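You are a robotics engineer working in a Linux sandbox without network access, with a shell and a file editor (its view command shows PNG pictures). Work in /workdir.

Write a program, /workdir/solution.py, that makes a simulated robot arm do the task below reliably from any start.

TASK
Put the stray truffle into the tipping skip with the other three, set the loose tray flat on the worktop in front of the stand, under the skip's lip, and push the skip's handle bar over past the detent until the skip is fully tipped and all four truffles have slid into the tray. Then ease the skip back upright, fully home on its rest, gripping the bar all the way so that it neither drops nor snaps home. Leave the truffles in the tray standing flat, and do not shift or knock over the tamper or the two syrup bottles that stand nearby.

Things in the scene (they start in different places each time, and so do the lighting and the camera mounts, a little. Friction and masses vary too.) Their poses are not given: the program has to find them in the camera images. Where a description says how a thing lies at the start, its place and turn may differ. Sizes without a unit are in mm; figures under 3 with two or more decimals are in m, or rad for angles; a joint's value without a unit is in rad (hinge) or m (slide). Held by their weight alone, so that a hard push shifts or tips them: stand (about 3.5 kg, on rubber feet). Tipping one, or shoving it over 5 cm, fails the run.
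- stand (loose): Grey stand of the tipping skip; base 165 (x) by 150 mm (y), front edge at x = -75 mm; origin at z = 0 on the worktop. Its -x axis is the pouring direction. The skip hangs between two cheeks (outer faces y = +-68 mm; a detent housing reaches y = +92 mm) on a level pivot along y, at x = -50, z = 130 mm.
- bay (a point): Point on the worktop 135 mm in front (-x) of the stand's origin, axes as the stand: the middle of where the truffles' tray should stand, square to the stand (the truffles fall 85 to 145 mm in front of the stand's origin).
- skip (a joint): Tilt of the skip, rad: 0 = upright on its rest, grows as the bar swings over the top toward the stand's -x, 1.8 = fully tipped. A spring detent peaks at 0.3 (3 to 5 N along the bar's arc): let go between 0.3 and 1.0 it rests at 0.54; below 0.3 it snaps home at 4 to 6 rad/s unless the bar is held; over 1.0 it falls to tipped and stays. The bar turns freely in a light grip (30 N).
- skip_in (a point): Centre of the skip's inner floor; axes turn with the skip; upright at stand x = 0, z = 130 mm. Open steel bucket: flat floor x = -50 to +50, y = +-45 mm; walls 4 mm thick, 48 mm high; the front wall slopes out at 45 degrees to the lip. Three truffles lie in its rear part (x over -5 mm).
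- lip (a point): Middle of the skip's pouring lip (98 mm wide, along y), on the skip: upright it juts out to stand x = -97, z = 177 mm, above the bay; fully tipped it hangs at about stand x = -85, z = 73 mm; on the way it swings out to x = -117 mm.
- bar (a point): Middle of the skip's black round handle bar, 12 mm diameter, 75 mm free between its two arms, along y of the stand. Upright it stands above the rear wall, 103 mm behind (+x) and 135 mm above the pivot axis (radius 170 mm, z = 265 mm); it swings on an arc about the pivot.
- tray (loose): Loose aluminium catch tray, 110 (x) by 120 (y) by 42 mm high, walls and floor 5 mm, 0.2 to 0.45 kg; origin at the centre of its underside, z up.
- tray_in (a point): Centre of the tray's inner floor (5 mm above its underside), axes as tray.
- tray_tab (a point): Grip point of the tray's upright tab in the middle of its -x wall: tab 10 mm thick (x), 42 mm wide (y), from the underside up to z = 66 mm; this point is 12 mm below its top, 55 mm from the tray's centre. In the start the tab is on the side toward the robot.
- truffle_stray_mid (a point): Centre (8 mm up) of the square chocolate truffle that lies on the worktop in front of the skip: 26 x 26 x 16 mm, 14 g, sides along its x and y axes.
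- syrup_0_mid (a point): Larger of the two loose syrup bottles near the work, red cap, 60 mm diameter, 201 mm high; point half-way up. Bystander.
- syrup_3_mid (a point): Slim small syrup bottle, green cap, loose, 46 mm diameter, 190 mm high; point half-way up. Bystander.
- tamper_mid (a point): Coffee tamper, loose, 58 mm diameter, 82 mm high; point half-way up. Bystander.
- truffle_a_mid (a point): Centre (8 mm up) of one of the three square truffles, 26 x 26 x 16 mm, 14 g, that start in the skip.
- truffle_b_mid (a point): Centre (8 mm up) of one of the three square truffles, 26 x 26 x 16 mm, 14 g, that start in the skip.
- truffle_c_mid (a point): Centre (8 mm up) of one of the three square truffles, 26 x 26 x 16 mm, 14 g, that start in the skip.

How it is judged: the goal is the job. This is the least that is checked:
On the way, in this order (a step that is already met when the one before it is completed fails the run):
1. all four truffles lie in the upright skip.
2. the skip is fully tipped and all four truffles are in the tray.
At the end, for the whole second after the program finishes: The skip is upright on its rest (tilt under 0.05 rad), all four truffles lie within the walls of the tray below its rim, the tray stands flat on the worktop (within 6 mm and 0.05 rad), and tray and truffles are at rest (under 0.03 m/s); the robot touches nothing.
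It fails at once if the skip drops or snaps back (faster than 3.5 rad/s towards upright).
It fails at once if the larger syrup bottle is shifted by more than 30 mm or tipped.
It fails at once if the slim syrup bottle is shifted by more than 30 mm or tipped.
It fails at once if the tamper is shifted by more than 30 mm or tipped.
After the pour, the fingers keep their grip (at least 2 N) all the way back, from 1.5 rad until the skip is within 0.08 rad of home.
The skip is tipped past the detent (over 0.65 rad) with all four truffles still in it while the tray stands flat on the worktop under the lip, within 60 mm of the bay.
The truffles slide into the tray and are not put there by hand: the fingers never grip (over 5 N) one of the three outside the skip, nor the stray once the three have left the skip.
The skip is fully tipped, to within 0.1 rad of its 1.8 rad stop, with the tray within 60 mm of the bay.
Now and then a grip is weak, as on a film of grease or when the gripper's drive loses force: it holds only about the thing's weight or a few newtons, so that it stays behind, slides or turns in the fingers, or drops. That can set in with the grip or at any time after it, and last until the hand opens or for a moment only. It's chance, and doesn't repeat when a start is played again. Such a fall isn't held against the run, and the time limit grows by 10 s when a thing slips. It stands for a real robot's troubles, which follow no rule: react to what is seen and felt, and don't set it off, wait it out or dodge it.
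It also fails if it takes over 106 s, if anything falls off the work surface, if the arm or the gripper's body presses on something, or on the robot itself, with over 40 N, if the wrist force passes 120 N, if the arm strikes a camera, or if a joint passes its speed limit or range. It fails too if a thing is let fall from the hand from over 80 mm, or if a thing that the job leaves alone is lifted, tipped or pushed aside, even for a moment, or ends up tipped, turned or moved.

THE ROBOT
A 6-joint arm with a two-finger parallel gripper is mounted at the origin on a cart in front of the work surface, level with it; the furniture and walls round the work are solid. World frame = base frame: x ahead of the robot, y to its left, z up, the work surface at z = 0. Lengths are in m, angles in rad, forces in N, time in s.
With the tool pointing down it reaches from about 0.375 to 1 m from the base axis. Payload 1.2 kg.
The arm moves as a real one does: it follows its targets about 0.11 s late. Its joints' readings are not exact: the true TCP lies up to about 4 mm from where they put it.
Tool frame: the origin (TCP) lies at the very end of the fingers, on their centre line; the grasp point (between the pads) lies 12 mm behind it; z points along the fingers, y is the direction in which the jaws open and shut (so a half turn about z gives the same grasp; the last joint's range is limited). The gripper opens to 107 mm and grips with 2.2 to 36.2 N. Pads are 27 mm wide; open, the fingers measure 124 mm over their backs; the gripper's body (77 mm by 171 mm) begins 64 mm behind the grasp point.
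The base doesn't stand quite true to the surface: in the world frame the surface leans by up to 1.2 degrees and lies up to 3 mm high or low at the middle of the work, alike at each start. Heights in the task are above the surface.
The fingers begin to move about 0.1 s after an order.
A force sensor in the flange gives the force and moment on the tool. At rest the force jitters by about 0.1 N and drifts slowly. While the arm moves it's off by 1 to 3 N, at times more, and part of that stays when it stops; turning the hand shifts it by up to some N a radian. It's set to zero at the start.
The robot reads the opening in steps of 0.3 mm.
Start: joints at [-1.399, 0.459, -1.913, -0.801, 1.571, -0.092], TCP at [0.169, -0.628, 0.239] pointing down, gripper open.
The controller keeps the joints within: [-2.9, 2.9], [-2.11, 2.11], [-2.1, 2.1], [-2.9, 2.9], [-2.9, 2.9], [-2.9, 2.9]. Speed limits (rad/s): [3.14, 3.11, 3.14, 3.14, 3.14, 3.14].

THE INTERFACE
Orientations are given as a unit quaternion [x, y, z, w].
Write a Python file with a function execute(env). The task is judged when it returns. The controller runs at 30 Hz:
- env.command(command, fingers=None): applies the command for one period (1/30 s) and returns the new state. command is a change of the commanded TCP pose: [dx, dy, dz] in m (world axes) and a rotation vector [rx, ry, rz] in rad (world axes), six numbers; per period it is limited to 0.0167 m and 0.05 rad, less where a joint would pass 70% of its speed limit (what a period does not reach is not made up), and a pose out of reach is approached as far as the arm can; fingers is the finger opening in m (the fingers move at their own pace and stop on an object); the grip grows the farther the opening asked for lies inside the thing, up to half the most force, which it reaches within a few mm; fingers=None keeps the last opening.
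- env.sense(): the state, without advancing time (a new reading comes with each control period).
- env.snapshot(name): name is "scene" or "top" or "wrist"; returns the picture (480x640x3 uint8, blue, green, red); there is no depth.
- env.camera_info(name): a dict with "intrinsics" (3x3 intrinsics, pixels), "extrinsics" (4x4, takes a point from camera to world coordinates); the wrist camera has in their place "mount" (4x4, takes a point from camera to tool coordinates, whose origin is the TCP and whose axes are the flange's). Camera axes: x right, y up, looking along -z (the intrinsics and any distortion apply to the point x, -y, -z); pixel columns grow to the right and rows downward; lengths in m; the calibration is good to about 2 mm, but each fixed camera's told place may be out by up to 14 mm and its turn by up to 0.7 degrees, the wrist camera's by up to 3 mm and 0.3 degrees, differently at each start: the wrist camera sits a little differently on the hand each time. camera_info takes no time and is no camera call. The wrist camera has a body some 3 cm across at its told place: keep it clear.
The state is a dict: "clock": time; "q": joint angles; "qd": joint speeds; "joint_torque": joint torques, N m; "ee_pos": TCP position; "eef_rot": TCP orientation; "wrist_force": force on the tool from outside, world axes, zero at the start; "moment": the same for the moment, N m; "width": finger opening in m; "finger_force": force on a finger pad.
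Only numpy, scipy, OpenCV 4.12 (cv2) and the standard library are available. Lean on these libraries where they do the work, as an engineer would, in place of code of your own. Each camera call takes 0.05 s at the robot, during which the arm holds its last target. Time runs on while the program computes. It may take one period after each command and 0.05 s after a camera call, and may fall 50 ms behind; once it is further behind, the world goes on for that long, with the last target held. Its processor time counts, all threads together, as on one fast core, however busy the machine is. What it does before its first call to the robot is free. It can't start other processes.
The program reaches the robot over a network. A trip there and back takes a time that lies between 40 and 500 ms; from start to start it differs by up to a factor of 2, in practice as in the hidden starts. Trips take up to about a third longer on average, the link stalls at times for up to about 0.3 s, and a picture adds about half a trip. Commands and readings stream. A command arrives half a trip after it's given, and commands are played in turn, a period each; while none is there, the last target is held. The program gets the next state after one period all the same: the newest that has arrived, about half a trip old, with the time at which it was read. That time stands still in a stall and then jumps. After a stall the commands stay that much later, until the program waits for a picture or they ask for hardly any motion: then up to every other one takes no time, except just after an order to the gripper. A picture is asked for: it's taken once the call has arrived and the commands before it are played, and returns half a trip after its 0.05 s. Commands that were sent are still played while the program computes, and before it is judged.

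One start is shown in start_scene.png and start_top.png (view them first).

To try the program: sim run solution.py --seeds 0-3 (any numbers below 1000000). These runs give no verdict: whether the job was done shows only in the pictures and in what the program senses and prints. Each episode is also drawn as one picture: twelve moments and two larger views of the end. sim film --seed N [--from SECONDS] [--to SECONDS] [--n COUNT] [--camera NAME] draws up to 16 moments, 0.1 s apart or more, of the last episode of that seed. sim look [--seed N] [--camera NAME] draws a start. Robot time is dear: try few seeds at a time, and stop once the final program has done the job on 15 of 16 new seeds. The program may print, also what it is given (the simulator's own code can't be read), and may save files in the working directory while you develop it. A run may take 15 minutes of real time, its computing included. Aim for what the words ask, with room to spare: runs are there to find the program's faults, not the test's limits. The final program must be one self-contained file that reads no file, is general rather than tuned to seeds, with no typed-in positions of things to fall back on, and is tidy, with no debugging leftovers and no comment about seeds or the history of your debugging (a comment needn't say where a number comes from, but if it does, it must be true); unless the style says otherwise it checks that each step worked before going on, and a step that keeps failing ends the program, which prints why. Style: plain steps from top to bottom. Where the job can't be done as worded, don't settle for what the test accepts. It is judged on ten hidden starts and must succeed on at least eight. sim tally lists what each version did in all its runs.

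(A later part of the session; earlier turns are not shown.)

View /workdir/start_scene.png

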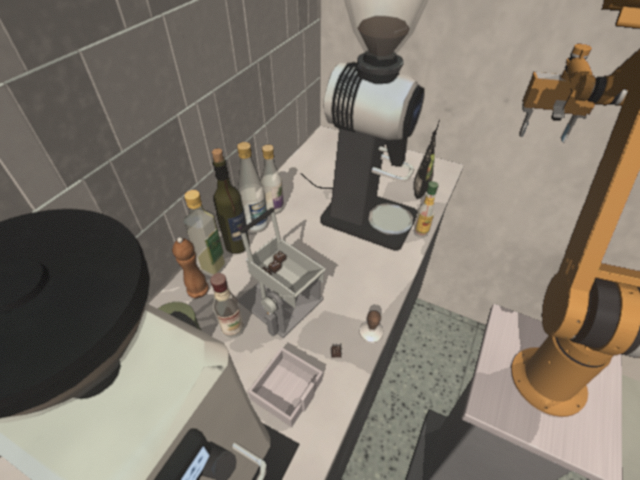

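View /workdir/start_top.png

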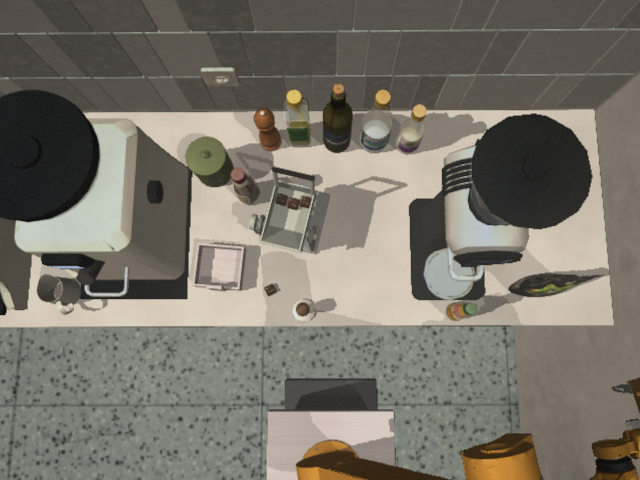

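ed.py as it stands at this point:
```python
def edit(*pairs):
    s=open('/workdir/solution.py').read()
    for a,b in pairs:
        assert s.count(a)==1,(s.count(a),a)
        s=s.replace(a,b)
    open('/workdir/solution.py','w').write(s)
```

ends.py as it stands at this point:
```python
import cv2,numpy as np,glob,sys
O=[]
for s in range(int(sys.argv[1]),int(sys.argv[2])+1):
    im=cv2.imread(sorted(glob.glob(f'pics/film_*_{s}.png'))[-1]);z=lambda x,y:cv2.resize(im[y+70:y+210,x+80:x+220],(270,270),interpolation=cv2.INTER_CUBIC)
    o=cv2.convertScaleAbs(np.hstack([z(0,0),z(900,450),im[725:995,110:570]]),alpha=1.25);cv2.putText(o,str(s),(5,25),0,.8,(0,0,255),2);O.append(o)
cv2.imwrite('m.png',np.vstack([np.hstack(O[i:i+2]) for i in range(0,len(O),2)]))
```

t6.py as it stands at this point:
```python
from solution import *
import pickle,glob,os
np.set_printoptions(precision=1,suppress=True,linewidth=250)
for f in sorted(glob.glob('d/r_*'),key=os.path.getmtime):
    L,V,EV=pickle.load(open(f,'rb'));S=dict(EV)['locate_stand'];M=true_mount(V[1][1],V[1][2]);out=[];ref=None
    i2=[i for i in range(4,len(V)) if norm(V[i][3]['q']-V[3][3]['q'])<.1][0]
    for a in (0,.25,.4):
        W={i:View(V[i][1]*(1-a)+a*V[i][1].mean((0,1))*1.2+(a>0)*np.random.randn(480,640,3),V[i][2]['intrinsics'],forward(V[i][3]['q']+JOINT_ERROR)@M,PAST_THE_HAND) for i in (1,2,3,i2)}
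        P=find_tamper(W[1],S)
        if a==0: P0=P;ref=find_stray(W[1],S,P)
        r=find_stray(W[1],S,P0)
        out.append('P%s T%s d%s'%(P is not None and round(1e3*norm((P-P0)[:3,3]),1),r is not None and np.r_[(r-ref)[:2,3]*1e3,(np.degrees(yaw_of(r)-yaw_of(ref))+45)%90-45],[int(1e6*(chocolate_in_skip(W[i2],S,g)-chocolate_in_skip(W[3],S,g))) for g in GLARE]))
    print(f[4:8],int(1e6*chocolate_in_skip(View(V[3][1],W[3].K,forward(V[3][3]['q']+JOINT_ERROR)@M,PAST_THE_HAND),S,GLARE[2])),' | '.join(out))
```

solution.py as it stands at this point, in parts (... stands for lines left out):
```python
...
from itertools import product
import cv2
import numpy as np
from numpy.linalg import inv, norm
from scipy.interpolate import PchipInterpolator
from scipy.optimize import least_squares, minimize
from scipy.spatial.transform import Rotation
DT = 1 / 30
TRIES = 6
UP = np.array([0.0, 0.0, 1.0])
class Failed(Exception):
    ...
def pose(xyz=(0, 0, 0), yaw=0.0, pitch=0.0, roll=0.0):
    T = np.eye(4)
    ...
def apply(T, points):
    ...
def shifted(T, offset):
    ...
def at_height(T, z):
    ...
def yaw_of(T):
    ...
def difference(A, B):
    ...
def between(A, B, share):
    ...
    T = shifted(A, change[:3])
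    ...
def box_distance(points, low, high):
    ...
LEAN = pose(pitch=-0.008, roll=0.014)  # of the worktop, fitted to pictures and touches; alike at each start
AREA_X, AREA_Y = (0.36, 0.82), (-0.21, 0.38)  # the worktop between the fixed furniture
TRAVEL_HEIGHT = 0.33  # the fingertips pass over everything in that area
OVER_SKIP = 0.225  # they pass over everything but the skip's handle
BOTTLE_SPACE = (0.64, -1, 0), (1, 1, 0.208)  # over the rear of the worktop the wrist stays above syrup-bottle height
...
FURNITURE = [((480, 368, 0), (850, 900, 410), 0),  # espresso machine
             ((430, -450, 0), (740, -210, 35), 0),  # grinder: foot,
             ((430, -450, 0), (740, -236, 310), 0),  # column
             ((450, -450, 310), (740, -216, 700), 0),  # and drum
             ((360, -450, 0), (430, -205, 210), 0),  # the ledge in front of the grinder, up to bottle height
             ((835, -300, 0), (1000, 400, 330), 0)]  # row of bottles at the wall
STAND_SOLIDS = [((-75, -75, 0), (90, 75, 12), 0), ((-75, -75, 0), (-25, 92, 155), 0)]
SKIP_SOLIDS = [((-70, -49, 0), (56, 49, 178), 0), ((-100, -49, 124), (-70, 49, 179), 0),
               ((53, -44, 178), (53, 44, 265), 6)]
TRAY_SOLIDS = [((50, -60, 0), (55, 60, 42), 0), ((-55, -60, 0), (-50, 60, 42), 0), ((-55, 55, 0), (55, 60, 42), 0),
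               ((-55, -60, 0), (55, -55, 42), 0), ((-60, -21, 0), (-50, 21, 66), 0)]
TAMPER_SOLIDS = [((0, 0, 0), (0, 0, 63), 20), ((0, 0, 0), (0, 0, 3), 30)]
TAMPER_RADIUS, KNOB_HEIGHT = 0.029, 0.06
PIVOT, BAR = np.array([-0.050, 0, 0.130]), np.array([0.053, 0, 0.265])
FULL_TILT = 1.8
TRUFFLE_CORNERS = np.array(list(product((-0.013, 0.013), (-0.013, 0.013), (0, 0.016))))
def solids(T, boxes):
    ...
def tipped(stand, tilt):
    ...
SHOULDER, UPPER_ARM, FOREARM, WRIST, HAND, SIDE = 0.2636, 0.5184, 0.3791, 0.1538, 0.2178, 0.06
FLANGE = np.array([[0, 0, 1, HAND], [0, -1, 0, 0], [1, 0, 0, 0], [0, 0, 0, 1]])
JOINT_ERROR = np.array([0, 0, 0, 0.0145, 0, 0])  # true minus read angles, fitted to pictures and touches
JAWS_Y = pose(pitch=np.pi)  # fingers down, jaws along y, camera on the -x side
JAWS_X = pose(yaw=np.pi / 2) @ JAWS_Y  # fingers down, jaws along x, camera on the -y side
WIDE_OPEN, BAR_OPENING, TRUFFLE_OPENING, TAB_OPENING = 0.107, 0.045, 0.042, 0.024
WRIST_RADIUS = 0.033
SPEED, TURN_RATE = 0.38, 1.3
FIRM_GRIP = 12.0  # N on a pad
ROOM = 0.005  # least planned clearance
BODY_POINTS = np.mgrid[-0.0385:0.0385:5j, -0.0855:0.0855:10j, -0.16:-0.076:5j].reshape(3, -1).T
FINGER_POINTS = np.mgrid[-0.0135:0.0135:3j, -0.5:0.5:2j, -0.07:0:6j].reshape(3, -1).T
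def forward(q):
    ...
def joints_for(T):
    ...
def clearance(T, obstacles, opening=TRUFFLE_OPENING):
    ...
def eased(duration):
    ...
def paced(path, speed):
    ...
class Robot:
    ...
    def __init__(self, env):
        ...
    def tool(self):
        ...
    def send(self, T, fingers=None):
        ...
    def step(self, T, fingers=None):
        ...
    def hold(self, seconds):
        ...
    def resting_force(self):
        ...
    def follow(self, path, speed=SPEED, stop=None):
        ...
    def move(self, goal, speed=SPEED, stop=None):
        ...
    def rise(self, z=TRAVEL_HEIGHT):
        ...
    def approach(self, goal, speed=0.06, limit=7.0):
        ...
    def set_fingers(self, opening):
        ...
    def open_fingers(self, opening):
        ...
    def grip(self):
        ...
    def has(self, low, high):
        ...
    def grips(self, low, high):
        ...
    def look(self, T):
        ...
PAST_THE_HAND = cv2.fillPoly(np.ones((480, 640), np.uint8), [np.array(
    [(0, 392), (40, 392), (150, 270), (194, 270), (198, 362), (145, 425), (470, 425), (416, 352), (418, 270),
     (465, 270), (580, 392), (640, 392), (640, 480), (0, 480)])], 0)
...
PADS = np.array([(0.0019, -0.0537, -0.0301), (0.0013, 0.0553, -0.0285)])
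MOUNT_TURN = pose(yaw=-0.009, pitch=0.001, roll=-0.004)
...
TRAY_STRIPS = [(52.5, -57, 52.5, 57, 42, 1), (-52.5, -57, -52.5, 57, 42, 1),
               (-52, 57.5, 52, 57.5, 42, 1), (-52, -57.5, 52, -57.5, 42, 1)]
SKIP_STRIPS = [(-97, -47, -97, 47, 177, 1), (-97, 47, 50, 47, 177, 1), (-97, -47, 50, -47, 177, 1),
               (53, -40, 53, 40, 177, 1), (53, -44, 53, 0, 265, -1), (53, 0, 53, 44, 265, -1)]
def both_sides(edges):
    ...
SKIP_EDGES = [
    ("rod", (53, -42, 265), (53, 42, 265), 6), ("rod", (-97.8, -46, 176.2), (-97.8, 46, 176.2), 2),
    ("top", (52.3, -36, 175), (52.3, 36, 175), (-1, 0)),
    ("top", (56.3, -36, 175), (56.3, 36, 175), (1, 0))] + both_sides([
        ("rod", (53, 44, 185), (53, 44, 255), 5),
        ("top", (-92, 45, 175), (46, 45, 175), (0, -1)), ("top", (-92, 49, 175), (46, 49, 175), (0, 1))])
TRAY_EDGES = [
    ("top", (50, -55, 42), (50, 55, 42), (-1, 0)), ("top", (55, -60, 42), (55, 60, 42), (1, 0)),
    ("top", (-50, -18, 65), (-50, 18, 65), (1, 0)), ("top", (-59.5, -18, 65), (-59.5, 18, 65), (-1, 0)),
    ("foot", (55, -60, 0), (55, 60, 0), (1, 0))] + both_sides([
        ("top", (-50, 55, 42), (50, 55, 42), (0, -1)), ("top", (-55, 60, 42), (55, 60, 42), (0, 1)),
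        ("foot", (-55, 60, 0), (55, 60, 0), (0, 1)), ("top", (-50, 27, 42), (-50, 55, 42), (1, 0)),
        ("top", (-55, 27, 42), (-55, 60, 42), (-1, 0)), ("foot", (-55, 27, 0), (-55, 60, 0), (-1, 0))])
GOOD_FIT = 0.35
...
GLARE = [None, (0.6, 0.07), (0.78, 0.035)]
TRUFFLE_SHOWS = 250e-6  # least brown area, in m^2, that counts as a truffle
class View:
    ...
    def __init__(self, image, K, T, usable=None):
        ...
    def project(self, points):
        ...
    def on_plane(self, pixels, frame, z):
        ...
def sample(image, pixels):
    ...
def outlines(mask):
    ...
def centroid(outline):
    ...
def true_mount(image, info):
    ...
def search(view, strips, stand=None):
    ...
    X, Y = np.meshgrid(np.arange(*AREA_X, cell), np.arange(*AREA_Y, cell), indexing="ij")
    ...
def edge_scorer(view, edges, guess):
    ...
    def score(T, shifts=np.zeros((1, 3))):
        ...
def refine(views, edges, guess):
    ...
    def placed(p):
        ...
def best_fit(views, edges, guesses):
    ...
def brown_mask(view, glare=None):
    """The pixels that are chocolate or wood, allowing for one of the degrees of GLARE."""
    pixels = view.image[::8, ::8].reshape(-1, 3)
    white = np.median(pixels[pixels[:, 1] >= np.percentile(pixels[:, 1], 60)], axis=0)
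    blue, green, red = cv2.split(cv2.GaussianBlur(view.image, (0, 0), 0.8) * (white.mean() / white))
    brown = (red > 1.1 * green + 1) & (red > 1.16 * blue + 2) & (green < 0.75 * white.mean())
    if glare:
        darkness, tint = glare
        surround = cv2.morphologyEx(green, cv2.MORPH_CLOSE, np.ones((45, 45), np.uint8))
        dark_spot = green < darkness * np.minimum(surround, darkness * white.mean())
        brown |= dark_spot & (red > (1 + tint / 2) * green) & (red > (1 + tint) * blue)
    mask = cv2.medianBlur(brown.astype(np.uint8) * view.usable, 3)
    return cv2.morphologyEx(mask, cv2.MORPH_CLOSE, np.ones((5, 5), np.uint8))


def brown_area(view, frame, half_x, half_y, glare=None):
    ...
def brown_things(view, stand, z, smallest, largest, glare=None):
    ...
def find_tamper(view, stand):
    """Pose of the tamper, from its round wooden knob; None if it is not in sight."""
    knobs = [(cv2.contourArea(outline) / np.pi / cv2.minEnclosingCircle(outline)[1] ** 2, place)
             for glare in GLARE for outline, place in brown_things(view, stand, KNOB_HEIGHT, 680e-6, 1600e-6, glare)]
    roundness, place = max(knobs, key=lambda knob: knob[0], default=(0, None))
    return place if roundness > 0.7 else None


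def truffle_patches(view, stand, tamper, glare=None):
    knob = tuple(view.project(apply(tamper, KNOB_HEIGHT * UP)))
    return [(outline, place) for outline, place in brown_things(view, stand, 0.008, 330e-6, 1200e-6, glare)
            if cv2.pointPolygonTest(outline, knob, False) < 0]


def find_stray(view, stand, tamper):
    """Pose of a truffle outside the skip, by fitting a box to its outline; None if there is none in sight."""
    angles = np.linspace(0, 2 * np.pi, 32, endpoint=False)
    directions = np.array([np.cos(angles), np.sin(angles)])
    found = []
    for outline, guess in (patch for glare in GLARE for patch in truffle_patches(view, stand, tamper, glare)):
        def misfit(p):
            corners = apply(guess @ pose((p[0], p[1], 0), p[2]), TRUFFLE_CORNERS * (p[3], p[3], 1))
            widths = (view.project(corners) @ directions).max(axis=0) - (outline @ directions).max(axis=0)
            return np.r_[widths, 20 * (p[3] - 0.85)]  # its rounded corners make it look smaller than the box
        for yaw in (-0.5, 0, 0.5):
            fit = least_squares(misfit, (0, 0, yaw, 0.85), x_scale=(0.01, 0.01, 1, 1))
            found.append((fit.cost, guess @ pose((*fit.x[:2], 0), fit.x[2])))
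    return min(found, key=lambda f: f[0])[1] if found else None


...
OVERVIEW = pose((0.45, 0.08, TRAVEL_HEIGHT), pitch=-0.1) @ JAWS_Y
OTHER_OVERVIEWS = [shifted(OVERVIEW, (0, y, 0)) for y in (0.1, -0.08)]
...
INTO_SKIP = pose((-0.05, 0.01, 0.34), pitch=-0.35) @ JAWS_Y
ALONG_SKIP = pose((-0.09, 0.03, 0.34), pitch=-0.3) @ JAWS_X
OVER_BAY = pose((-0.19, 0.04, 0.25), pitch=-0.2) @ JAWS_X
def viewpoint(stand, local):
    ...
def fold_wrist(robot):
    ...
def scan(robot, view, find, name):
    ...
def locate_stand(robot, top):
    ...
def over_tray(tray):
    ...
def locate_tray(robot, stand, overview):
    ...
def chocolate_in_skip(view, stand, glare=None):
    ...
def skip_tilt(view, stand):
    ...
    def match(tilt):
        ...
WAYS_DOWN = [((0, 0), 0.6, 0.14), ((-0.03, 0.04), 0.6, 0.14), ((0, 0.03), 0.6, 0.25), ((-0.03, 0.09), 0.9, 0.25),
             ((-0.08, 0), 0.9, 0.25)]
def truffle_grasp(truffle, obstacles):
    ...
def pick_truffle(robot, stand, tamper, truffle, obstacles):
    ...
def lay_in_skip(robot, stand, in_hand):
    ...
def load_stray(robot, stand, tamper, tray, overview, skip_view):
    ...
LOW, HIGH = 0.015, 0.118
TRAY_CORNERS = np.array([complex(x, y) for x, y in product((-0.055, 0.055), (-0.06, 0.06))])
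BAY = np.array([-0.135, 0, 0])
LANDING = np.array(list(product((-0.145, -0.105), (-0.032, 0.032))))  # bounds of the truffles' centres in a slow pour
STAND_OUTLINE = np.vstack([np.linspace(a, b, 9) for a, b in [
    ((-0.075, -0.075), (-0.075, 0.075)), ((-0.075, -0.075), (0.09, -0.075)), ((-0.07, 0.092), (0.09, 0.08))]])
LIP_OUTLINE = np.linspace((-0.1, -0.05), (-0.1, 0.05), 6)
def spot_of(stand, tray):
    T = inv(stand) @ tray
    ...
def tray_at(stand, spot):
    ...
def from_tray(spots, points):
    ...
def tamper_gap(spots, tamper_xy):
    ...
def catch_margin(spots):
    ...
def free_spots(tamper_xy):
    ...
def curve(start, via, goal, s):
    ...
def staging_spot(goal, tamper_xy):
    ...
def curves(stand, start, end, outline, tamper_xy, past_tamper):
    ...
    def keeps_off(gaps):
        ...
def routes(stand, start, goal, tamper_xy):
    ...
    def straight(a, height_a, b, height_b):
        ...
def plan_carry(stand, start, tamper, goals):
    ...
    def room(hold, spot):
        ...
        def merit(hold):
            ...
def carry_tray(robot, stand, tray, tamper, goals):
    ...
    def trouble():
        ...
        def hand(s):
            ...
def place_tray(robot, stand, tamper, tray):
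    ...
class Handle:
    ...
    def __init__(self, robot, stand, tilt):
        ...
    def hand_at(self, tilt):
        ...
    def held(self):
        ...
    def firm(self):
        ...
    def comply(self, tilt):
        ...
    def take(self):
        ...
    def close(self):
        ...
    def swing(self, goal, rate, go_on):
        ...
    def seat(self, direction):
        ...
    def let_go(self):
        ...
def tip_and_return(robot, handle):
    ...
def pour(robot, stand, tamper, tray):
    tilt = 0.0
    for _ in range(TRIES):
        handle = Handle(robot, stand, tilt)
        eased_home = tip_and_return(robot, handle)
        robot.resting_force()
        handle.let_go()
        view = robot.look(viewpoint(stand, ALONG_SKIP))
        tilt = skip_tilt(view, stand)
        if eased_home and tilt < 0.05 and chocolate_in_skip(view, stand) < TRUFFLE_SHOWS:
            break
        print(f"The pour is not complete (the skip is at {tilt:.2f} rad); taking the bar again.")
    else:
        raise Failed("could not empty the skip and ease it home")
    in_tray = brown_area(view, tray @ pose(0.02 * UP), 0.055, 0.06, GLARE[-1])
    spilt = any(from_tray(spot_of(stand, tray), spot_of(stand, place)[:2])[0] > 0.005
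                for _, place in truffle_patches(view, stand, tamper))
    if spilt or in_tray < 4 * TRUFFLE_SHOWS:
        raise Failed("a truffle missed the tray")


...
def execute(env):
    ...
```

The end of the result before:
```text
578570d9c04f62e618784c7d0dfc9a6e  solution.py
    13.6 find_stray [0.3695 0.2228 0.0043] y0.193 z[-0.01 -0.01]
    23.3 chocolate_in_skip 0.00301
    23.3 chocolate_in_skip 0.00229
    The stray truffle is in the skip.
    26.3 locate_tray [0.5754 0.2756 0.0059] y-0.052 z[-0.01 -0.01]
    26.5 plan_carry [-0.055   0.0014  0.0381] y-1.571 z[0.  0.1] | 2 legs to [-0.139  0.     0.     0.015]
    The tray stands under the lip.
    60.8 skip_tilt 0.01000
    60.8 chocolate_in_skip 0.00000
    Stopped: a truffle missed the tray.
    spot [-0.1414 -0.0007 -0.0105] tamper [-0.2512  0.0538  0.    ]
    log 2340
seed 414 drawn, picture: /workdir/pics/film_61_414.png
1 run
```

```bash
cd /workdir && cat > t10.py <<'E'
from solution import *
import pickle,glob,os
np.set_printoptions(precision=3,suppress=True,linewidth=200)
for f in sorted(glob.glob('d/r_*'),key=os.path.getmtime):
    L,V,EV=pickle.load(open(f,'rb'));D=dict(EV);S=D['locate_stand']
    if 'place_tray' not in D: continue
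    M=true_mount(V[1][1],V[1][2]);im=V[-1][1];v=View(im,V[-1][2]['intrinsics'],forward(V[-1][3]['q']+JOINT_ERROR)@M,PAST_THE_HAND);tray=D['place_tray'];w=np.percentile(im[...,1],80)
    def dark(o):
        m=cv2.fillConvexPoly(np.zeros((480,640),np.uint8),o,1);return round(np.median(im[...,1][m>0])/w,2),round(brown_mask(v)[m>0].mean(),2)
    P=truffle_patches(v,S,D['find_tamper'])
    print(f[4:8],int(1e6*brown_area(v,tray@pose(.02*UP),.055,.06,GLARE[-1])),[(round(float(from_tray(spot_of(S,tray),spot_of(S,p)[:2])[0]),3),*map(float,dark(o))) for o,p in P])
o=im.copy();cv2.drawContours(o,cv2.findContours(brown_mask(v),1,1)[0],-1,(0,255,0));cv2.drawContours(o,[p[0] for p in P],-1,(0,0,255),2);cv2.imwrite('m.png',np.hstack([im,o]))
E
python3 t10.py
```

View /workdir/m.png

```text
1825 1988 [(-0.043, 0.16, 0.94), (-0.012, 0.08, 0.98)]
9f25 2351 [(-0.015, 0.09, 0.97), (-0.037, 0.09, 0.96)]
09a1 2244 [(-0.021, 0.07, 0.83), (-0.048, 0.18, 0.95), (-0.015, 0.15, 0.98)]
9140 1916 [(-0.011, 0.16, 0.95), (-0.035, 0.16, 0.98)]
0dfe 2235 [(-0.02, 0.25, 0.95)]
9a96 2149 [(-0.052, 0.15, 0.95), (-0.017, 0.16, 0.98)]
c590 1862 [(-0.025, 0.27, 0.79), (-0.021, 0.2, 0.95)]
d120 3681 [(-0.016, 0.11, 0.98), (-0.024, 0.13, 0.95), (-0.032, 0.15, 0.96), (-0.018, 0.15, 0.96)]
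e74c 2225 [(-0.043, 0.3, 0.95)]
31cd 2656 [(-0.017, 0.18, 0.96)]
9580 2664 []
0296 2646 [(-0.015, 0.13, 0.96), (-0.016, 0.07, 0.97)]
c873 2439 [(-0.022, 0.28, 0.94)]
af25 2561 [(-0.026, 0.18, 0.96)]
9783 3693 [(-0.038, 0.18, 0.95), (-0.011, 0.11, 0.95)]
3edd 2149 [(-0.018, 0.26, 0.95), (-0.023, 0.31, 0.95)]
2340 7185 [(0.019, 0.57, 0.73), (-0.014, 0.05, 0.95), (-0.017, 0.13, 0.96)]
```

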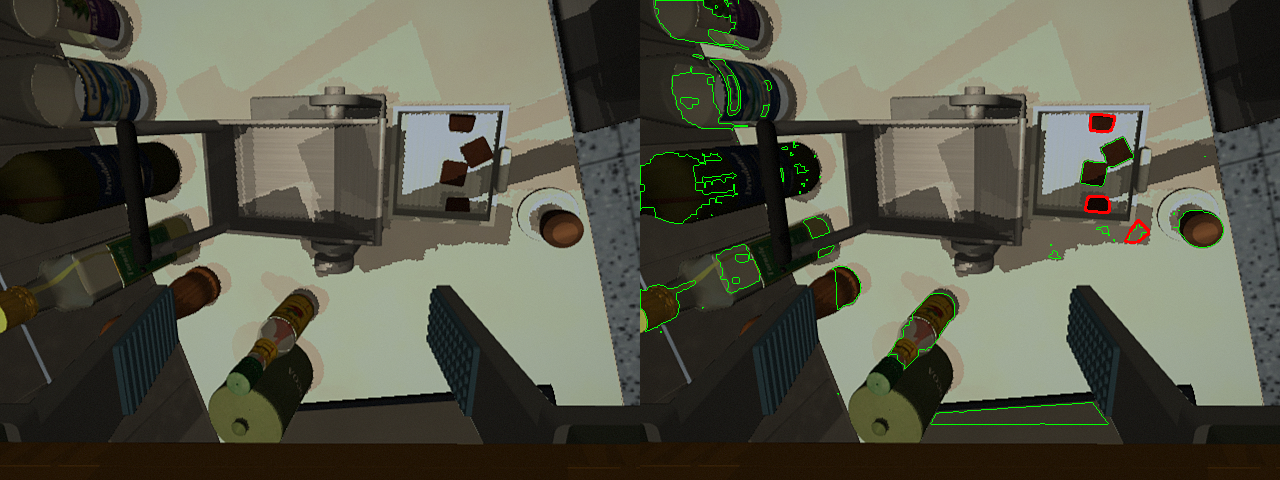

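```bash
cd /workdir && cp solution.py d/tested_578570d9.py && python3 - <<'E'
from ed import edit
edit(('''def find_stray(view, stand, tamper):''','''def darker_than_shadow(view, outline):
    inside = cv2.fillConvexPoly(np.zeros_like(view.usable), outline, 1) > 0
    green = view.image[..., 1]
    return np.median(green[inside]) < 0.45 * np.percentile(green, 80)


def find_stray(view, stand, tamper):'''),
('''for _, place in truffle_patches(view, stand, tamper))''','''for outline, place in truffle_patches(view, stand, tamper) if darker_than_shadow(view, outline))'''))
E
cat > t11.py <<'E'
from solution import *
import pickle,glob,os
for f in sorted(glob.glob('d/r_*'),key=os.path.getmtime):
    L,V,EV=pickle.load(open(f,'rb'));D=dict(EV);S=D['locate_stand'];M=true_mount(V[1][1],V[1][2])
    W=[View(V[i][1],V[i][2]['intrinsics'],forward(V[i][3]['q']+JOINT_ERROR)@M,PAST_THE_HAND) for i in (2,-1)]
    print(f[4:8],[[bool(darker_than_shadow(v,o)) for o,p in truffle_patches(v,S,D['find_tamper'])] for v in W])
E
python3 t11.py; diff d/tested_578570d9.py solution.py; awk 'length>120{print FNR}' solution.py; sim run solution.py --seeds 414-415 | grep -v drawn; python3 ends.py 414 415; sim tally | tail -25; grep -niE "seed|open\(|pickle|imwrite" solution.py
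```

View /workdir/m.png

```text
1825 [[True], [True, True]]
9f25 [[True], [True, True]]
09a1 [[True], [True, True, True]]
9140 [[True], [True, True]]
0dfe [[True], [True]]
9a96 [[True], [True, True]]
c590 [[True], [True, True]]
d120 [[True], [True, True, True, True]]
e74c [[True], [True]]
31cd [[True], [True]]
9580 [[True], []]
0296 [[True], [True, True]]
c873 [[True], [True]]
af25 [[True], [True]]
f373 [[True], []]
9783 [[], [True, True]]
3edd [[True], [True, True]]
8361 [[True], []]
2340 [[True], [False, True, True]]
488a489,494
> def darker_than_shadow(view, outline):
>     inside = cv2.fillConvexPoly(np.zeros_like(view.usable), outline, 1) > 0
>     green = view.image[..., 1]
>     return np.median(green[inside]) < 0.45 * np.percentile(green, 80)
> 
> 
991c997
<                 for _, place in truffle_patches(view, stand, tamper))
---
>                 for outline, place in truffle_patches(view, stand, tamper) if darker_than_shadow(view, outline))
seed 414: ran (79.68 s, 2.8 s of it while the program computed)
  peaks (forces smoothed over 0.04 s; joint_speed as a share of its limit): {'wrist_N': 59.67, 'joint_speed': 0.47}
  printed:
    The stray truffle is not in the skip yet; picking it again.
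    The stray truffle is not in the skip yet; picking it again.
    The stray truffle is in the skip.
    The tray stands under the lip.
    The truffles are in the tray and the skip is home.
seed 415: ran (66.63 s, 3.02 s of it while the program computed)
  peaks (forces smoothed over 0.04 s; joint_speed as a share of its limit): {'wrist_N': 12.14, 'joint_speed': 0.5}
  printed:
    The stray truffle is in the skip.
    The tray stands under the lip.
    The truffles are in the tray and the skip is home.
2 run
versions 1-4: 8 runs
version 5, p3.py: 1 runs, on seeds 41; peak wrist force 38 N, highest fall 0 mm, largest shift of a thing to be left alone 0 mm
version 6, p3.py: 1 runs, on seeds 41; peak wrist force 12 N, highest fall 0 mm, largest shift of a thing to be left alone 0 mm
version 7, dev.py: 2 runs, on seeds 3,44; peak wrist force 20 N, highest fall 67 mm, largest shift of a thing to be left alone 1 mm
version 8, dev.py: 3 runs, on seeds 3,12,44; peak wrist force 12 N, highest fall 64 mm, largest shift of a thing to be left alone 27 mm
version 9, dev.py: 5 runs, on seeds 12,100-103; peak wrist force 11 N, highest fall 67 mm, largest shift of a thing to be left alone 0 mm
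version 10, dev.py: 6 runs, on seeds 104-109; peak wrist force 12 N, highest fall 72 mm, largest shift of a thing to be left alone 0 mm
version 11, solution.py: 4 runs, on seeds 200-203; peak wrist force 12 N, highest fall 74 mm, largest shift of a thing to be left alone 0 mm
version 12, solution.py: 8 runs, on seeds 300-307; peak wrist force 18 N, highest fall 74 mm, largest shift of a thing to be left alone 0 mm
version 13, dev.py: 3 runs, on seeds 301-302,305; peak wrist force 11 N, highest fall 64 mm, largest shift of a thing to be left alone 0 mm
version 14, solution.py: 18 runs, on seeds 301-302,400-415; peak wrist force 13 N, highest fall 75 mm, largest shift of a thing to be left alone 0 mm
version 15, dev.py: 2 runs, on seeds 410,414; peak wrist force 13 N, highest fall 71 mm, largest shift of a thing to be left alone 0 mm
version 16, solution.py as it stands: 2 runs, on seeds 414-415; peak wrist force 60 N, highest fall 72 mm, largest shift of a thing to be left alone 0 mm
```

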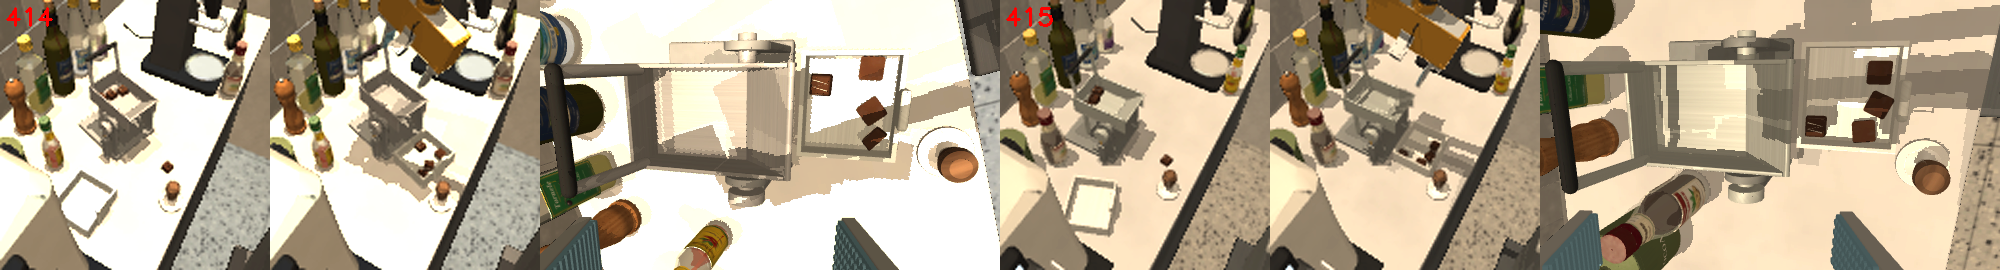

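```bash
cd /workdir && sim film --seed 414 --from 10 --to 40 --n 16 --camera wrist | tee f1.txt; sim film --seed 414 --from 10 --to 40 --n 16 --camera scene | tee f2.txt; cp $(grep -o '/workdir/pics/[^ ]*png' f1.txt) a.png; cp $(grep -o '/workdir/pics/[^ ]*png' f2.txt) b.png
cat > t12.py <<'E'
from solution import *
import solution as m,pickle,glob,os
np.set_printoptions(precision=3,suppress=True,linewidth=200)
tp=m.truffle_patches
for f in sorted(glob.glob('d/r_*'),key=os.path.getmtime):
    L,V,EV=pickle.load(open(f,'rb'));D=dict(EV);S=D['locate_stand'];M=true_mount(V[1][1],V[1][2])
    for i in (1,4):
        v=View(V[i][1],V[i][2]['intrinsics'],forward(V[i][3]['q']+JOINT_ERROR)@M,PAST_THE_HAND);g=v.image[...,1];w=np.percentile(g,80)
        r=find_stray(v,S,D['find_tamper'])
        print(f[4:8],i,None if r is None else r[:2,3],[(k,p[:2,3].round(2).tolist(),round(float(np.median(g[cv2.fillConvexPoly(np.zeros_like(v.usable),o,1)>0])/w),2)) for k,G in enumerate(GLARE) for o,p in tp(v,S,D['find_tamper'],G)])
E
python3 t12.py
```

View /workdir/a.png

View /workdir/b.png

```text
picture: /workdir/pics/part_1_414.png
picture: /workdir/pics/part_2_414.png
1825 1 [0.451 0.028] [(0, [0.45, 0.03], 0.04), (1, [0.45, 0.03], 0.05), (2, [0.45, 0.03], 0.05)]
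1825 4 [0.451 0.028] [(0, [0.45, 0.03], 0.06), (1, [0.45, 0.03], 0.06), (2, [0.45, 0.03], 0.07)]
9f25 1 [ 0.422 -0.05 ] [(0, [0.42, -0.05], 0.11), (1, [0.42, -0.05], 0.11), (2, [0.42, -0.05], 0.12)]
9f25 4 [ 0.421 -0.052] [(0, [0.42, -0.05], 0.12), (1, [0.42, -0.05], 0.12), (2, [0.42, -0.05], 0.13)]
09a1 1 [0.441 0.035] [(0, [0.44, 0.04], 0.05), (1, [0.44, 0.04], 0.06), (2, [0.44, 0.04], 0.06)]
09a1 4 [0.44  0.034] [(0, [0.44, 0.03], 0.06), (1, [0.44, 0.03], 0.06), (2, [0.44, 0.03], 0.06)]
9140 1 [0.469 0.157] [(0, [0.47, 0.16], 0.06), (1, [0.47, 0.16], 0.06), (2, [0.47, 0.16], 0.06)]
9140 4 [0.47  0.158] [(0, [0.47, 0.16], 0.12), (1, [0.47, 0.16], 0.12), (2, [0.47, 0.16], 0.12)]
0dfe 1 [0.464 0.119] [(0, [0.47, 0.12], 0.26), (1, [0.46, 0.12], 0.25), (2, [0.46, 0.12], 0.26)]
0dfe 4 [0.465 0.12 ] [(0, [0.47, 0.12], 0.2), (1, [0.47, 0.12], 0.19), (2, [0.47, 0.12], 0.2)]
9a96 1 [0.446 0.088] [(0, [0.45, 0.09], 0.14), (1, [0.45, 0.09], 0.14), (2, [0.45, 0.09], 0.14)]
9a96 4 [0.447 0.088] [(0, [0.45, 0.09], 0.12), (1, [0.45, 0.09], 0.13), (2, [0.45, 0.09], 0.13)]
c590 1 [0.461 0.   ] [(1, [0.46, -0.0], 0.2), (2, [0.46, 0.0], 0.2)]
c590 4 [0.46 0.  ] [(0, [0.46, -0.0], 0.29), (1, [0.46, -0.0], 0.28), (2, [0.46, -0.0], 0.28)]
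d120 1 [ 0.443 -0.053] [(0, [0.44, -0.05], 0.11), (1, [0.44, -0.05], 0.1), (2, [0.56, 0.33], 0.34), (2, [0.44, -0.05], 0.11)]
d120 4 [ 0.443 -0.053] [(0, [0.44, -0.05], 0.12), (1, [0.44, -0.05], 0.12), (2, [0.44, -0.05], 0.12)]
e74c 1 [ 0.44  -0.017] [(0, [0.44, -0.02], 0.23), (1, [0.44, -0.02], 0.23), (2, [0.44, -0.02], 0.23)]
e74c 4 [ 0.442 -0.017] [(0, [0.44, -0.02], 0.27), (1, [0.44, -0.02], 0.27), (2, [0.44, -0.02], 0.27)]
31cd 1 [ 0.45  -0.006] [(0, [0.45, -0.01], 0.22), (1, [0.45, -0.01], 0.23), (2, [0.45, -0.01], 0.23)]
31cd 4 [ 0.45  -0.006] [(0, [0.45, -0.01], 0.24), (1, [0.45, -0.01], 0.24), (2, [0.45, -0.01], 0.25)]
9580 1 [ 0.474 -0.043] [(0, [0.47, -0.04], 0.1), (1, [0.47, -0.04], 0.09), (2, [0.47, -0.04], 0.1)]
9580 4 [ 0.473 -0.044] [(0, [0.47, -0.04], 0.07), (1, [0.47, -0.04], 0.08), (2, [0.47, -0.04], 0.08)]
0296 1 [ 0.428 -0.016] [(0, [0.43, -0.02], 0.04), (1, [0.43, -0.02], 0.05), (2, [0.43, -0.02], 0.05)]
0296 4 [ 0.428 -0.015] [(0, [0.43, -0.02], 0.1), (1, [0.43, -0.02], 0.1), (2, [0.43, -0.02], 0.1)]
c873 1 [0.443 0.062] [(1, [0.44, 0.06], 0.22), (2, [0.44, 0.06], 0.23)]
c873 4 [0.443 0.061] [(0, [0.45, 0.06], 0.27), (1, [0.44, 0.06], 0.26), (2, [0.44, 0.06], 0.26)]
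af25 1 [0.474 0.049] [(0, [0.47, 0.05], 0.05), (1, [0.47, 0.05], 0.05), (2, [0.47, 0.05], 0.06)]
af25 4 [0.474 0.048] [(0, [0.47, 0.05], 0.07), (1, [0.47, 0.05], 0.07), (2, [0.47, 0.05], 0.07)]
f373 1 [ 0.429 -0.011] [(2, [0.43, -0.01], 0.38)]
f373 4 [ 0.429 -0.011] [(0, [0.43, -0.01], 0.18), (1, [0.43, -0.01], 0.18), (2, [0.43, -0.01], 0.2)]
9783 1 [0.425 0.062] [(0, [0.43, 0.06], 0.21), (1, [0.43, 0.06], 0.21)]
9783 4 [0.424 0.061] [(0, [0.42, 0.06], 0.22), (1, [0.42, 0.06], 0.22), (2, [0.42, 0.06], 0.22), (2, [0.47, 0.01], 0.61)]
3edd 1 [0.433 0.051] [(1, [0.43, 0.05], 0.21), (2, [0.43, 0.05], 0.22)]
3edd 4 [0.432 0.05 ] [(1, [0.43, 0.05], 0.17), (2, [0.43, 0.05], 0.17)]
8361 1 [0.452 0.146] [(0, [0.45, 0.15], 0.05), (1, [0.45, 0.15], 0.06), (2, [0.45, 0.15], 0.06)]
8361 4 [0.455 0.145] [(0, [0.46, 0.14], 0.12), (1, [0.46, 0.14], 0.12), (2, [0.46, 0.14], 0.12)]
2340 1 [0.443 0.087] [(0, [0.44, 0.09], 0.05), (1, [0.44, 0.09], 0.05)]
2340 4 [0.369 0.223] [(0, [0.37, 0.22], 0.56), (1, [0.37, 0.22], 0.56)]
```

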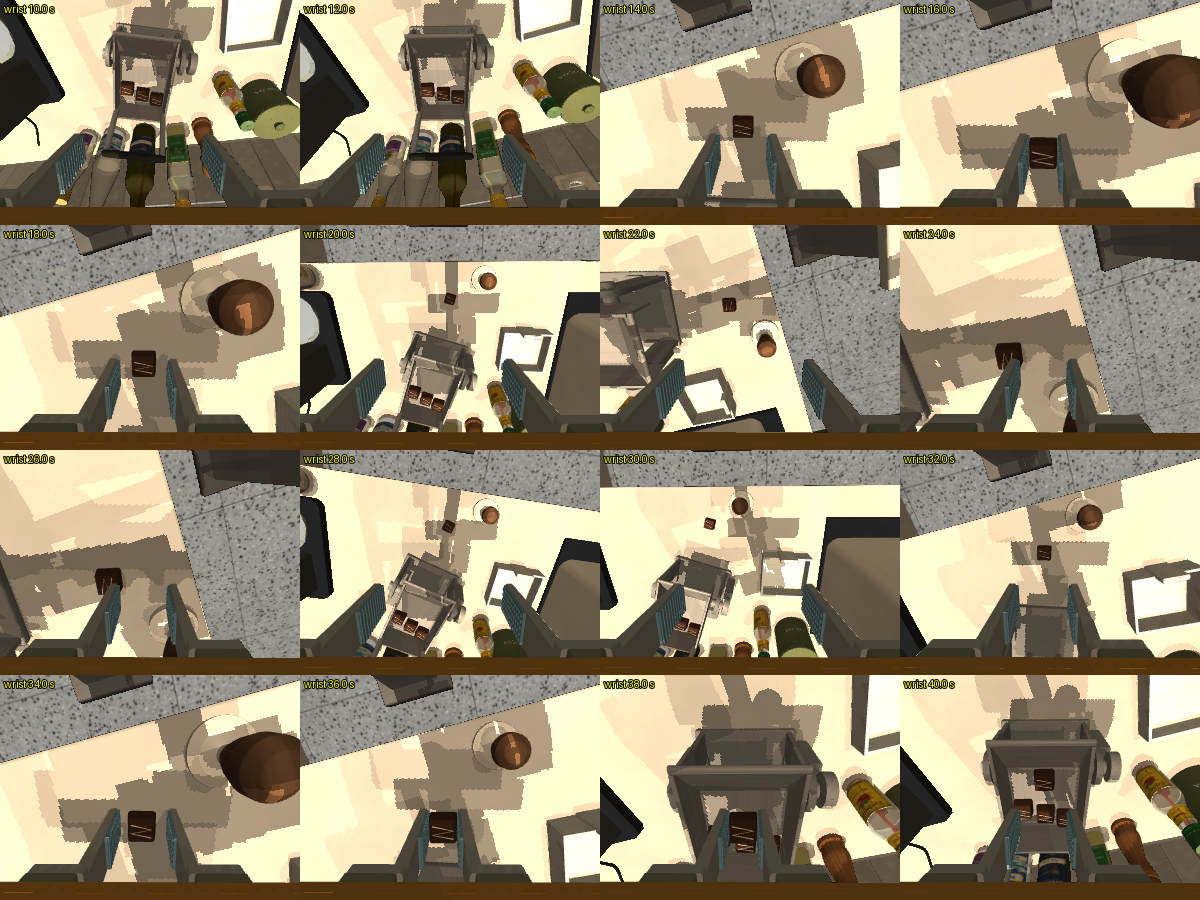

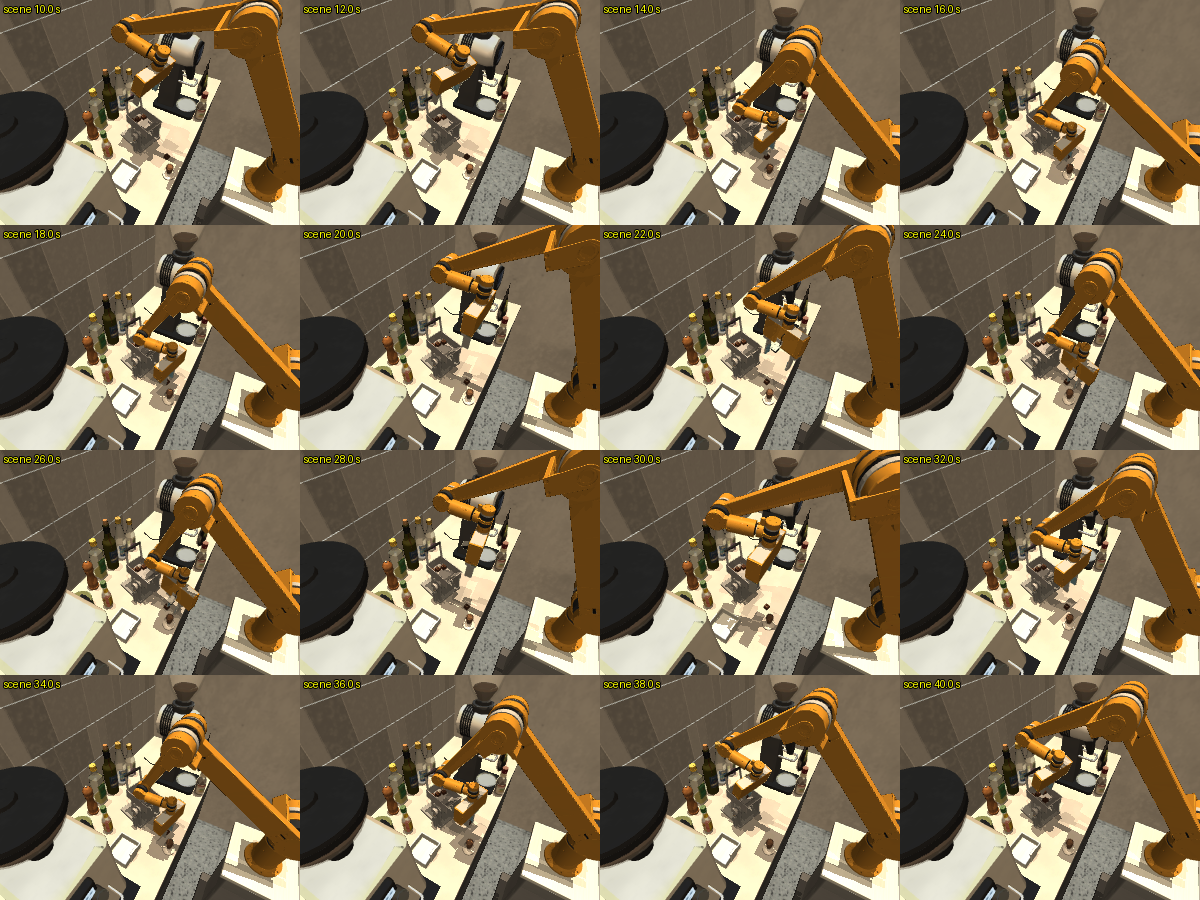

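```bash
cd /workdir && python3 - <<'E'
from ed import edit
edit(('''    brown = (red > 1.1 * green + 1) & (red > 1.16 * blue + 2) & (green < 0.75 * white.mean())
    if glare:
''','''    if glare is None:
        brown = (red > 1.1 * green + 1) & (red > 1.16 * blue + 2) & (green < 0.75 * white.mean())
    else:
'''),('brown |= dark_spot','brown = dark_spot'),
('''def darker_than_shadow(view, outline):
    inside = cv2.fillConvexPoly(np.zeros_like(view.usable), outline, 1) > 0
    green = view.image[..., 1]
    return np.median(green[inside]) < 0.45 * np.percentile(green, 80)


''',''),
('''def truffle_patches(''','''def darker_than_shadow(view, outline):
    """Under warm light a shadow is brown too, but paler than chocolate."""
    inside = cv2.fillConvexPoly(np.zeros_like(view.usable), outline, 1) > 0
    green = view.image[..., 1]
    return np.median(green[inside]) < 0.45 * np.percentile(green, 80)


def truffle_patches('''),
('''knob, False) < 0]''','''knob, False) < 0 and darker_than_shadow(view, outline)]'''),
('''for outline, place in truffle_patches(view, stand, tamper) if darker_than_shadow(view, outline))''','''for _, place in truffle_patches(view, stand, tamper))'''))
E
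cat > t12.py <<'E'
from solution import *
import solution as m,pickle,glob,os
np.set_printoptions(precision=4,suppress=True,linewidth=200)
tp=m.truffle_patches;ls=m.least_squares;C=[]
def spy(*a,**k):
    r=ls(*a,**k);C.append(r.cost);return r
m.least_squares=spy
for f in sorted(glob.glob('d/r_*'),key=os.path.getmtime):
    L,V,EV=pickle.load(open(f,'rb'));D=dict(EV);S=D['locate_stand'];M=true_mount(V[1][1],V[1][2]);ref=None;out=[]
    for i in range(1,len(V)-1):
        v=View(V[i][1],V[i][2]['intrinsics'],forward(V[i][3]['q']+JOINT_ERROR)@M,PAST_THE_HAND);C.clear()
        r=find_stray(v,S,D['find_tamper'])
        if ref is None: ref=r
        if r is None:
            if i in(1,2,4): out.append('v%d None'%i)
            continue
        P=[(k,p) for k,G in enumerate(GLARE) for o,p in tp(v,S,D['find_tamper'],G)]
        out.append('v%d %.1fmm '%(i,1e3*norm((r-ref)[:2,3]))+' '.join('%d:%s%.0f'%(k,'!'*int(norm((p-ref)[:2,3])>.008),min(C[3*j:3*j+3])) for j,(k,p) in enumerate(P)))
    print(f[4:8],ref[:2,3],' | '.join(out))
E
python3 t12.py; python3 t6.py
```

```text
1825 [0.4506 0.028 ] v1 0.0mm 0:3 1:4 2:3 | v2 3.9mm 0:2 1:2 2:2 | v4 0.2mm 0:5 1:4 2:5 | v8 86.6mm 0:!33 0:!34 1:!32 1:!33 2:!29 2:!34 | v9 86.4mm 0:!33 0:!33 1:!32 1:!31 2:!28 2:!39 | v10 86.5mm 0:!33 0:!33 1:!34 1:!36 2:!31 2:!38
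9f25 [ 0.4224 -0.0499] v1 0.0mm 0:6 1:5 2:5 | v2 2.3mm 0:2 1:2 2:2 | v4 2.4mm 0:4 1:3 2:5
09a1 [0.4405 0.0353] v1 0.0mm 0:2 1:3 2:3 | v2 1.6mm 0:2 1:3 2:4 | v4 1.4mm 0:5 1:5 2:6
9140 [0.4687 0.1573] v1 0.0mm 0:3 1:2 2:2 | v2 0.2mm 0:4 1:4 2:5 | v4 1.1mm 0:2 1:5 2:6
0dfe [0.4637 0.1195] v1 0.0mm 0:10 1:2 2:1 | v2 2.6mm 0:10 1:2 2:2 | v4 1.8mm 0:13 1:3 2:5
9a96 [0.4456 0.0875] v1 0.0mm 0:2 1:2 2:2 | v2 3.0mm 0:3 1:4 2:2 | v4 1.3mm 0:4 1:6 2:6
c590 [0.4608 0.0003] v1 0.0mm 1:3 2:0 | v2 1.1mm 0:7 1:3 2:2 | v4 0.5mm 0:22 1:5 2:3 | v5 0.5mm 1:2 2:4
d120 [ 0.443  -0.0526] v1 0.0mm 0:5 1:3 2:!44 2:4 | v2 2.4mm 0:4 1:3 2:3 | v4 0.7mm 0:4 1:4 2:5 | v5 1.1mm 0:4 1:4 2:3 | v6 1.0mm 0:5 1:5 2:6 | v7 2.7mm 0:3 1:4 2:3 | v8 1.6mm 0:5 1:3 2:4
e74c [ 0.4403 -0.0168] v1 0.0mm 0:12 1:3 2:3 | v2 3.2mm 0:4 1:2 2:2 | v4 1.5mm 0:11 1:5 2:4
31cd [ 0.4497 -0.006 ] v1 0.0mm 0:4 1:4 2:3 | v2 3.1mm 0:6 1:2 2:5 | v4 0.3mm 0:5 1:6 2:4
9580 [ 0.4736 -0.0431] v1 0.0mm 0:3 1:2 2:1 | v2 3.5mm 0:2 1:1 2:2 | v4 1.1mm 0:2 1:4 2:3
0296 [ 0.4282 -0.0155] v1 0.0mm 0:5 1:3 2:3 | v2 3.3mm 0:6 1:4 2:5 | v4 0.3mm 0:4 1:4 2:4
c873 [0.4433 0.0625] v1 0.0mm 1:3 2:2 | v2 1.8mm 0:12 1:6 2:6 | v4 1.0mm 0:23 1:6 2:5
af25 [0.474  0.0491] v1 0.0mm 0:3 1:2 2:4 | v2 2.4mm 0:3 1:4 2:3 | v4 1.1mm 0:6 1:6 2:5
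f373 [ 0.4293 -0.011 ] v1 0.0mm 2:2 | v2 2.1mm 0:5 1:3 2:4 | v4 0.5mm 0:9 1:5 2:5 | v5 1.4mm 2:7
9783 [0.4248 0.0631] v1 0.0mm 0:14 1:3 | v2 2.4mm 1:2 | v4 1.8mm 0:5 1:5 2:6
3edd [0.4327 0.0509] v1 0.0mm 1:3 2:3 | v2 2.2mm 0:3 1:4 2:2 | v4 1.3mm 1:4 2:3
8361 [0.4519 0.1455] v1 0.0mm 0:2 1:2 2:2 | v2 2.8mm 0:3 1:1 2:3 | v4 3.5mm 0:3 1:3 2:2 | v5 2.4mm 0:5 1:2 2:3 | v6 4.6mm 0:2 1:3 2:2
2340 [0.443  0.0863] v1 0.0mm 0:5 1:5 | v2 1.6mm 0:2 1:3 | v4 0.3mm 1:!92 1:5 | v6 109.0mm 1:!190
1825 2427 P0.0 T[0. 0. 0.] d[641, 719, 672] | P0.2 T[ 0.4 -0.1 -0.8] d[637, 580, 690] | P0.0 T[ 0.1 -0.2  0.7] d[511, 29, 724]
9f25 2516 P0.0 T[0. 0. 0.] d[662, 717, 737] | P0.2 T[ 0.  -0.2 -0. ] d[715, 588, 739] | P0.5 T[ 0.2 -0.4 -0.1] d[466, 27, 697]
09a1 2504 P0.0 T[0. 0. 0.] d[659, 830, 834] | P0.2 T[ 0.4  0.1 -0.4] d[551, 899, 786] | P0.2 T[ 0.1 -0.  -0.4] d[-143, 515, 794]
9140 2267 P0.0 T[0. 0. 0.] d[593, 619, 606] | P0.2 T[-0.   0.2 -0.8] d[591, 648, 626] | P0.2 T[0.  0.1 0.5] d[442, 213, 601]
0dfe 3015 P0.0 T[0. 0. 0.] d[750, 595, 741] | P0.7 T[0.7 0.4 0.8] d[491, 489, 670] | P0.9 TFalse d[278, 0, 653]
9a96 2414 P0.0 T[0. 0. 0.] d[737, 688, 772] | P0.1 T[-0.4 -0.  -0.7] d[712, 602, 752] | P0.0 T[-0.7 -0.1 -3. ] d[732, 138, 739]
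c590 2480 P0.0 T[0. 0. 0.] d[522, 655, 744] | P0.1 T[ 0.5 -0.4 -0.6] d[475, 296, 666] | P0.2 T[ 0.2 -1.2 -1. ] d[169, 0, 648]
d120 2506 P0.0 T[0. 0. 0.] d[688, 792, 752] | P0.2 T[0.2 0.1 4.8] d[677, 766, 755] | P0.3 T[ 0.2 -0.1  0.3] d[464, 193, 781]
e74c 2520 P0.0 T[0. 0. 0.] d[601, 662, 713] | P0.1 T[ 0.3  0.  -0.3] d[74, 593, 708] | P0.1 TFalse d[138, 0, 677]
31cd 2349 P0.0 T[0. 0. 0.] d[686, 675, 708] | P0.0 T[-0.1 -0.3  0.1] d[664, 98, 713] | P0.1 TFalse d[448, 0, 752]
9580 2374 P0.0 T[0. 0. 0.] d[723, 688, 723] | P0.8 T[ 0.4 -0.4 -0.9] d[664, 639, 748] | P0.8 T[ 0.5 -0.5 -1.4] d[455, 296, 739]
0296 2280 P0.0 T[0. 0. 0.] d[577, 604, 719] | P0.4 T[0.  0.  0.5] d[559, 597, 622] | P0.3 T[ 0.3 -0.4  0.4] d[533, 109, 602]
c873 2396 P0.0 T[0. 0. 0.] d[653, 652, 715] | P0.1 T[ 0.   0.5 -0.7] d[453, 462, 724] | P0.2 TFalse d[495, 0, 675]
af25 2373 P0.0 T[0. 0. 0.] d[661, 715, 744] | P0.1 T[0.1 0.3 0.4] d[537, 792, 739] | P0.0 T[-0.   0.  -0.5] d[-234, 422, 730]
f373 2241 P0.0 T[0. 0. 0.] d[-30, -140, 384] | P0.1 TFalse d[5, 0, -20] | P0.4 TFalse d[0, 0, -36]
9783 6337 P0.0 T[0. 0. 0.] d[733, 1715, 1273] | P0.2 T[ 0.1  0.2 -0.2] d[531, 804, 1582] | P0.1 TFalse d[185, 0, 1513]
3edd 2393 P0.0 T[0. 0. 0.] d[808, 693, 755] | P0.3 T[ 0.3 -0.2  0.3] d[222, 1058, 701] | P0.4 TFalse d[41, 0, 712]
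8361 2342 P0.0 T[0. 0. 0.] d[644, 684, 710] | P0.3 T[ 0.5  0.2 -3.2] d[591, 819, 682] | P0.1 T[ 0.4  0.1 -4.3] d[331, 322, 717]
2340 8512 P0.0 T[0. 0. 0.] d[715, 877, 209] | P0.0 T[-0.1 -0.   0.6] d[759, 859, 661] | P1.8 T[-0.   0.  -0.2] d[662, 313, 1065]
```

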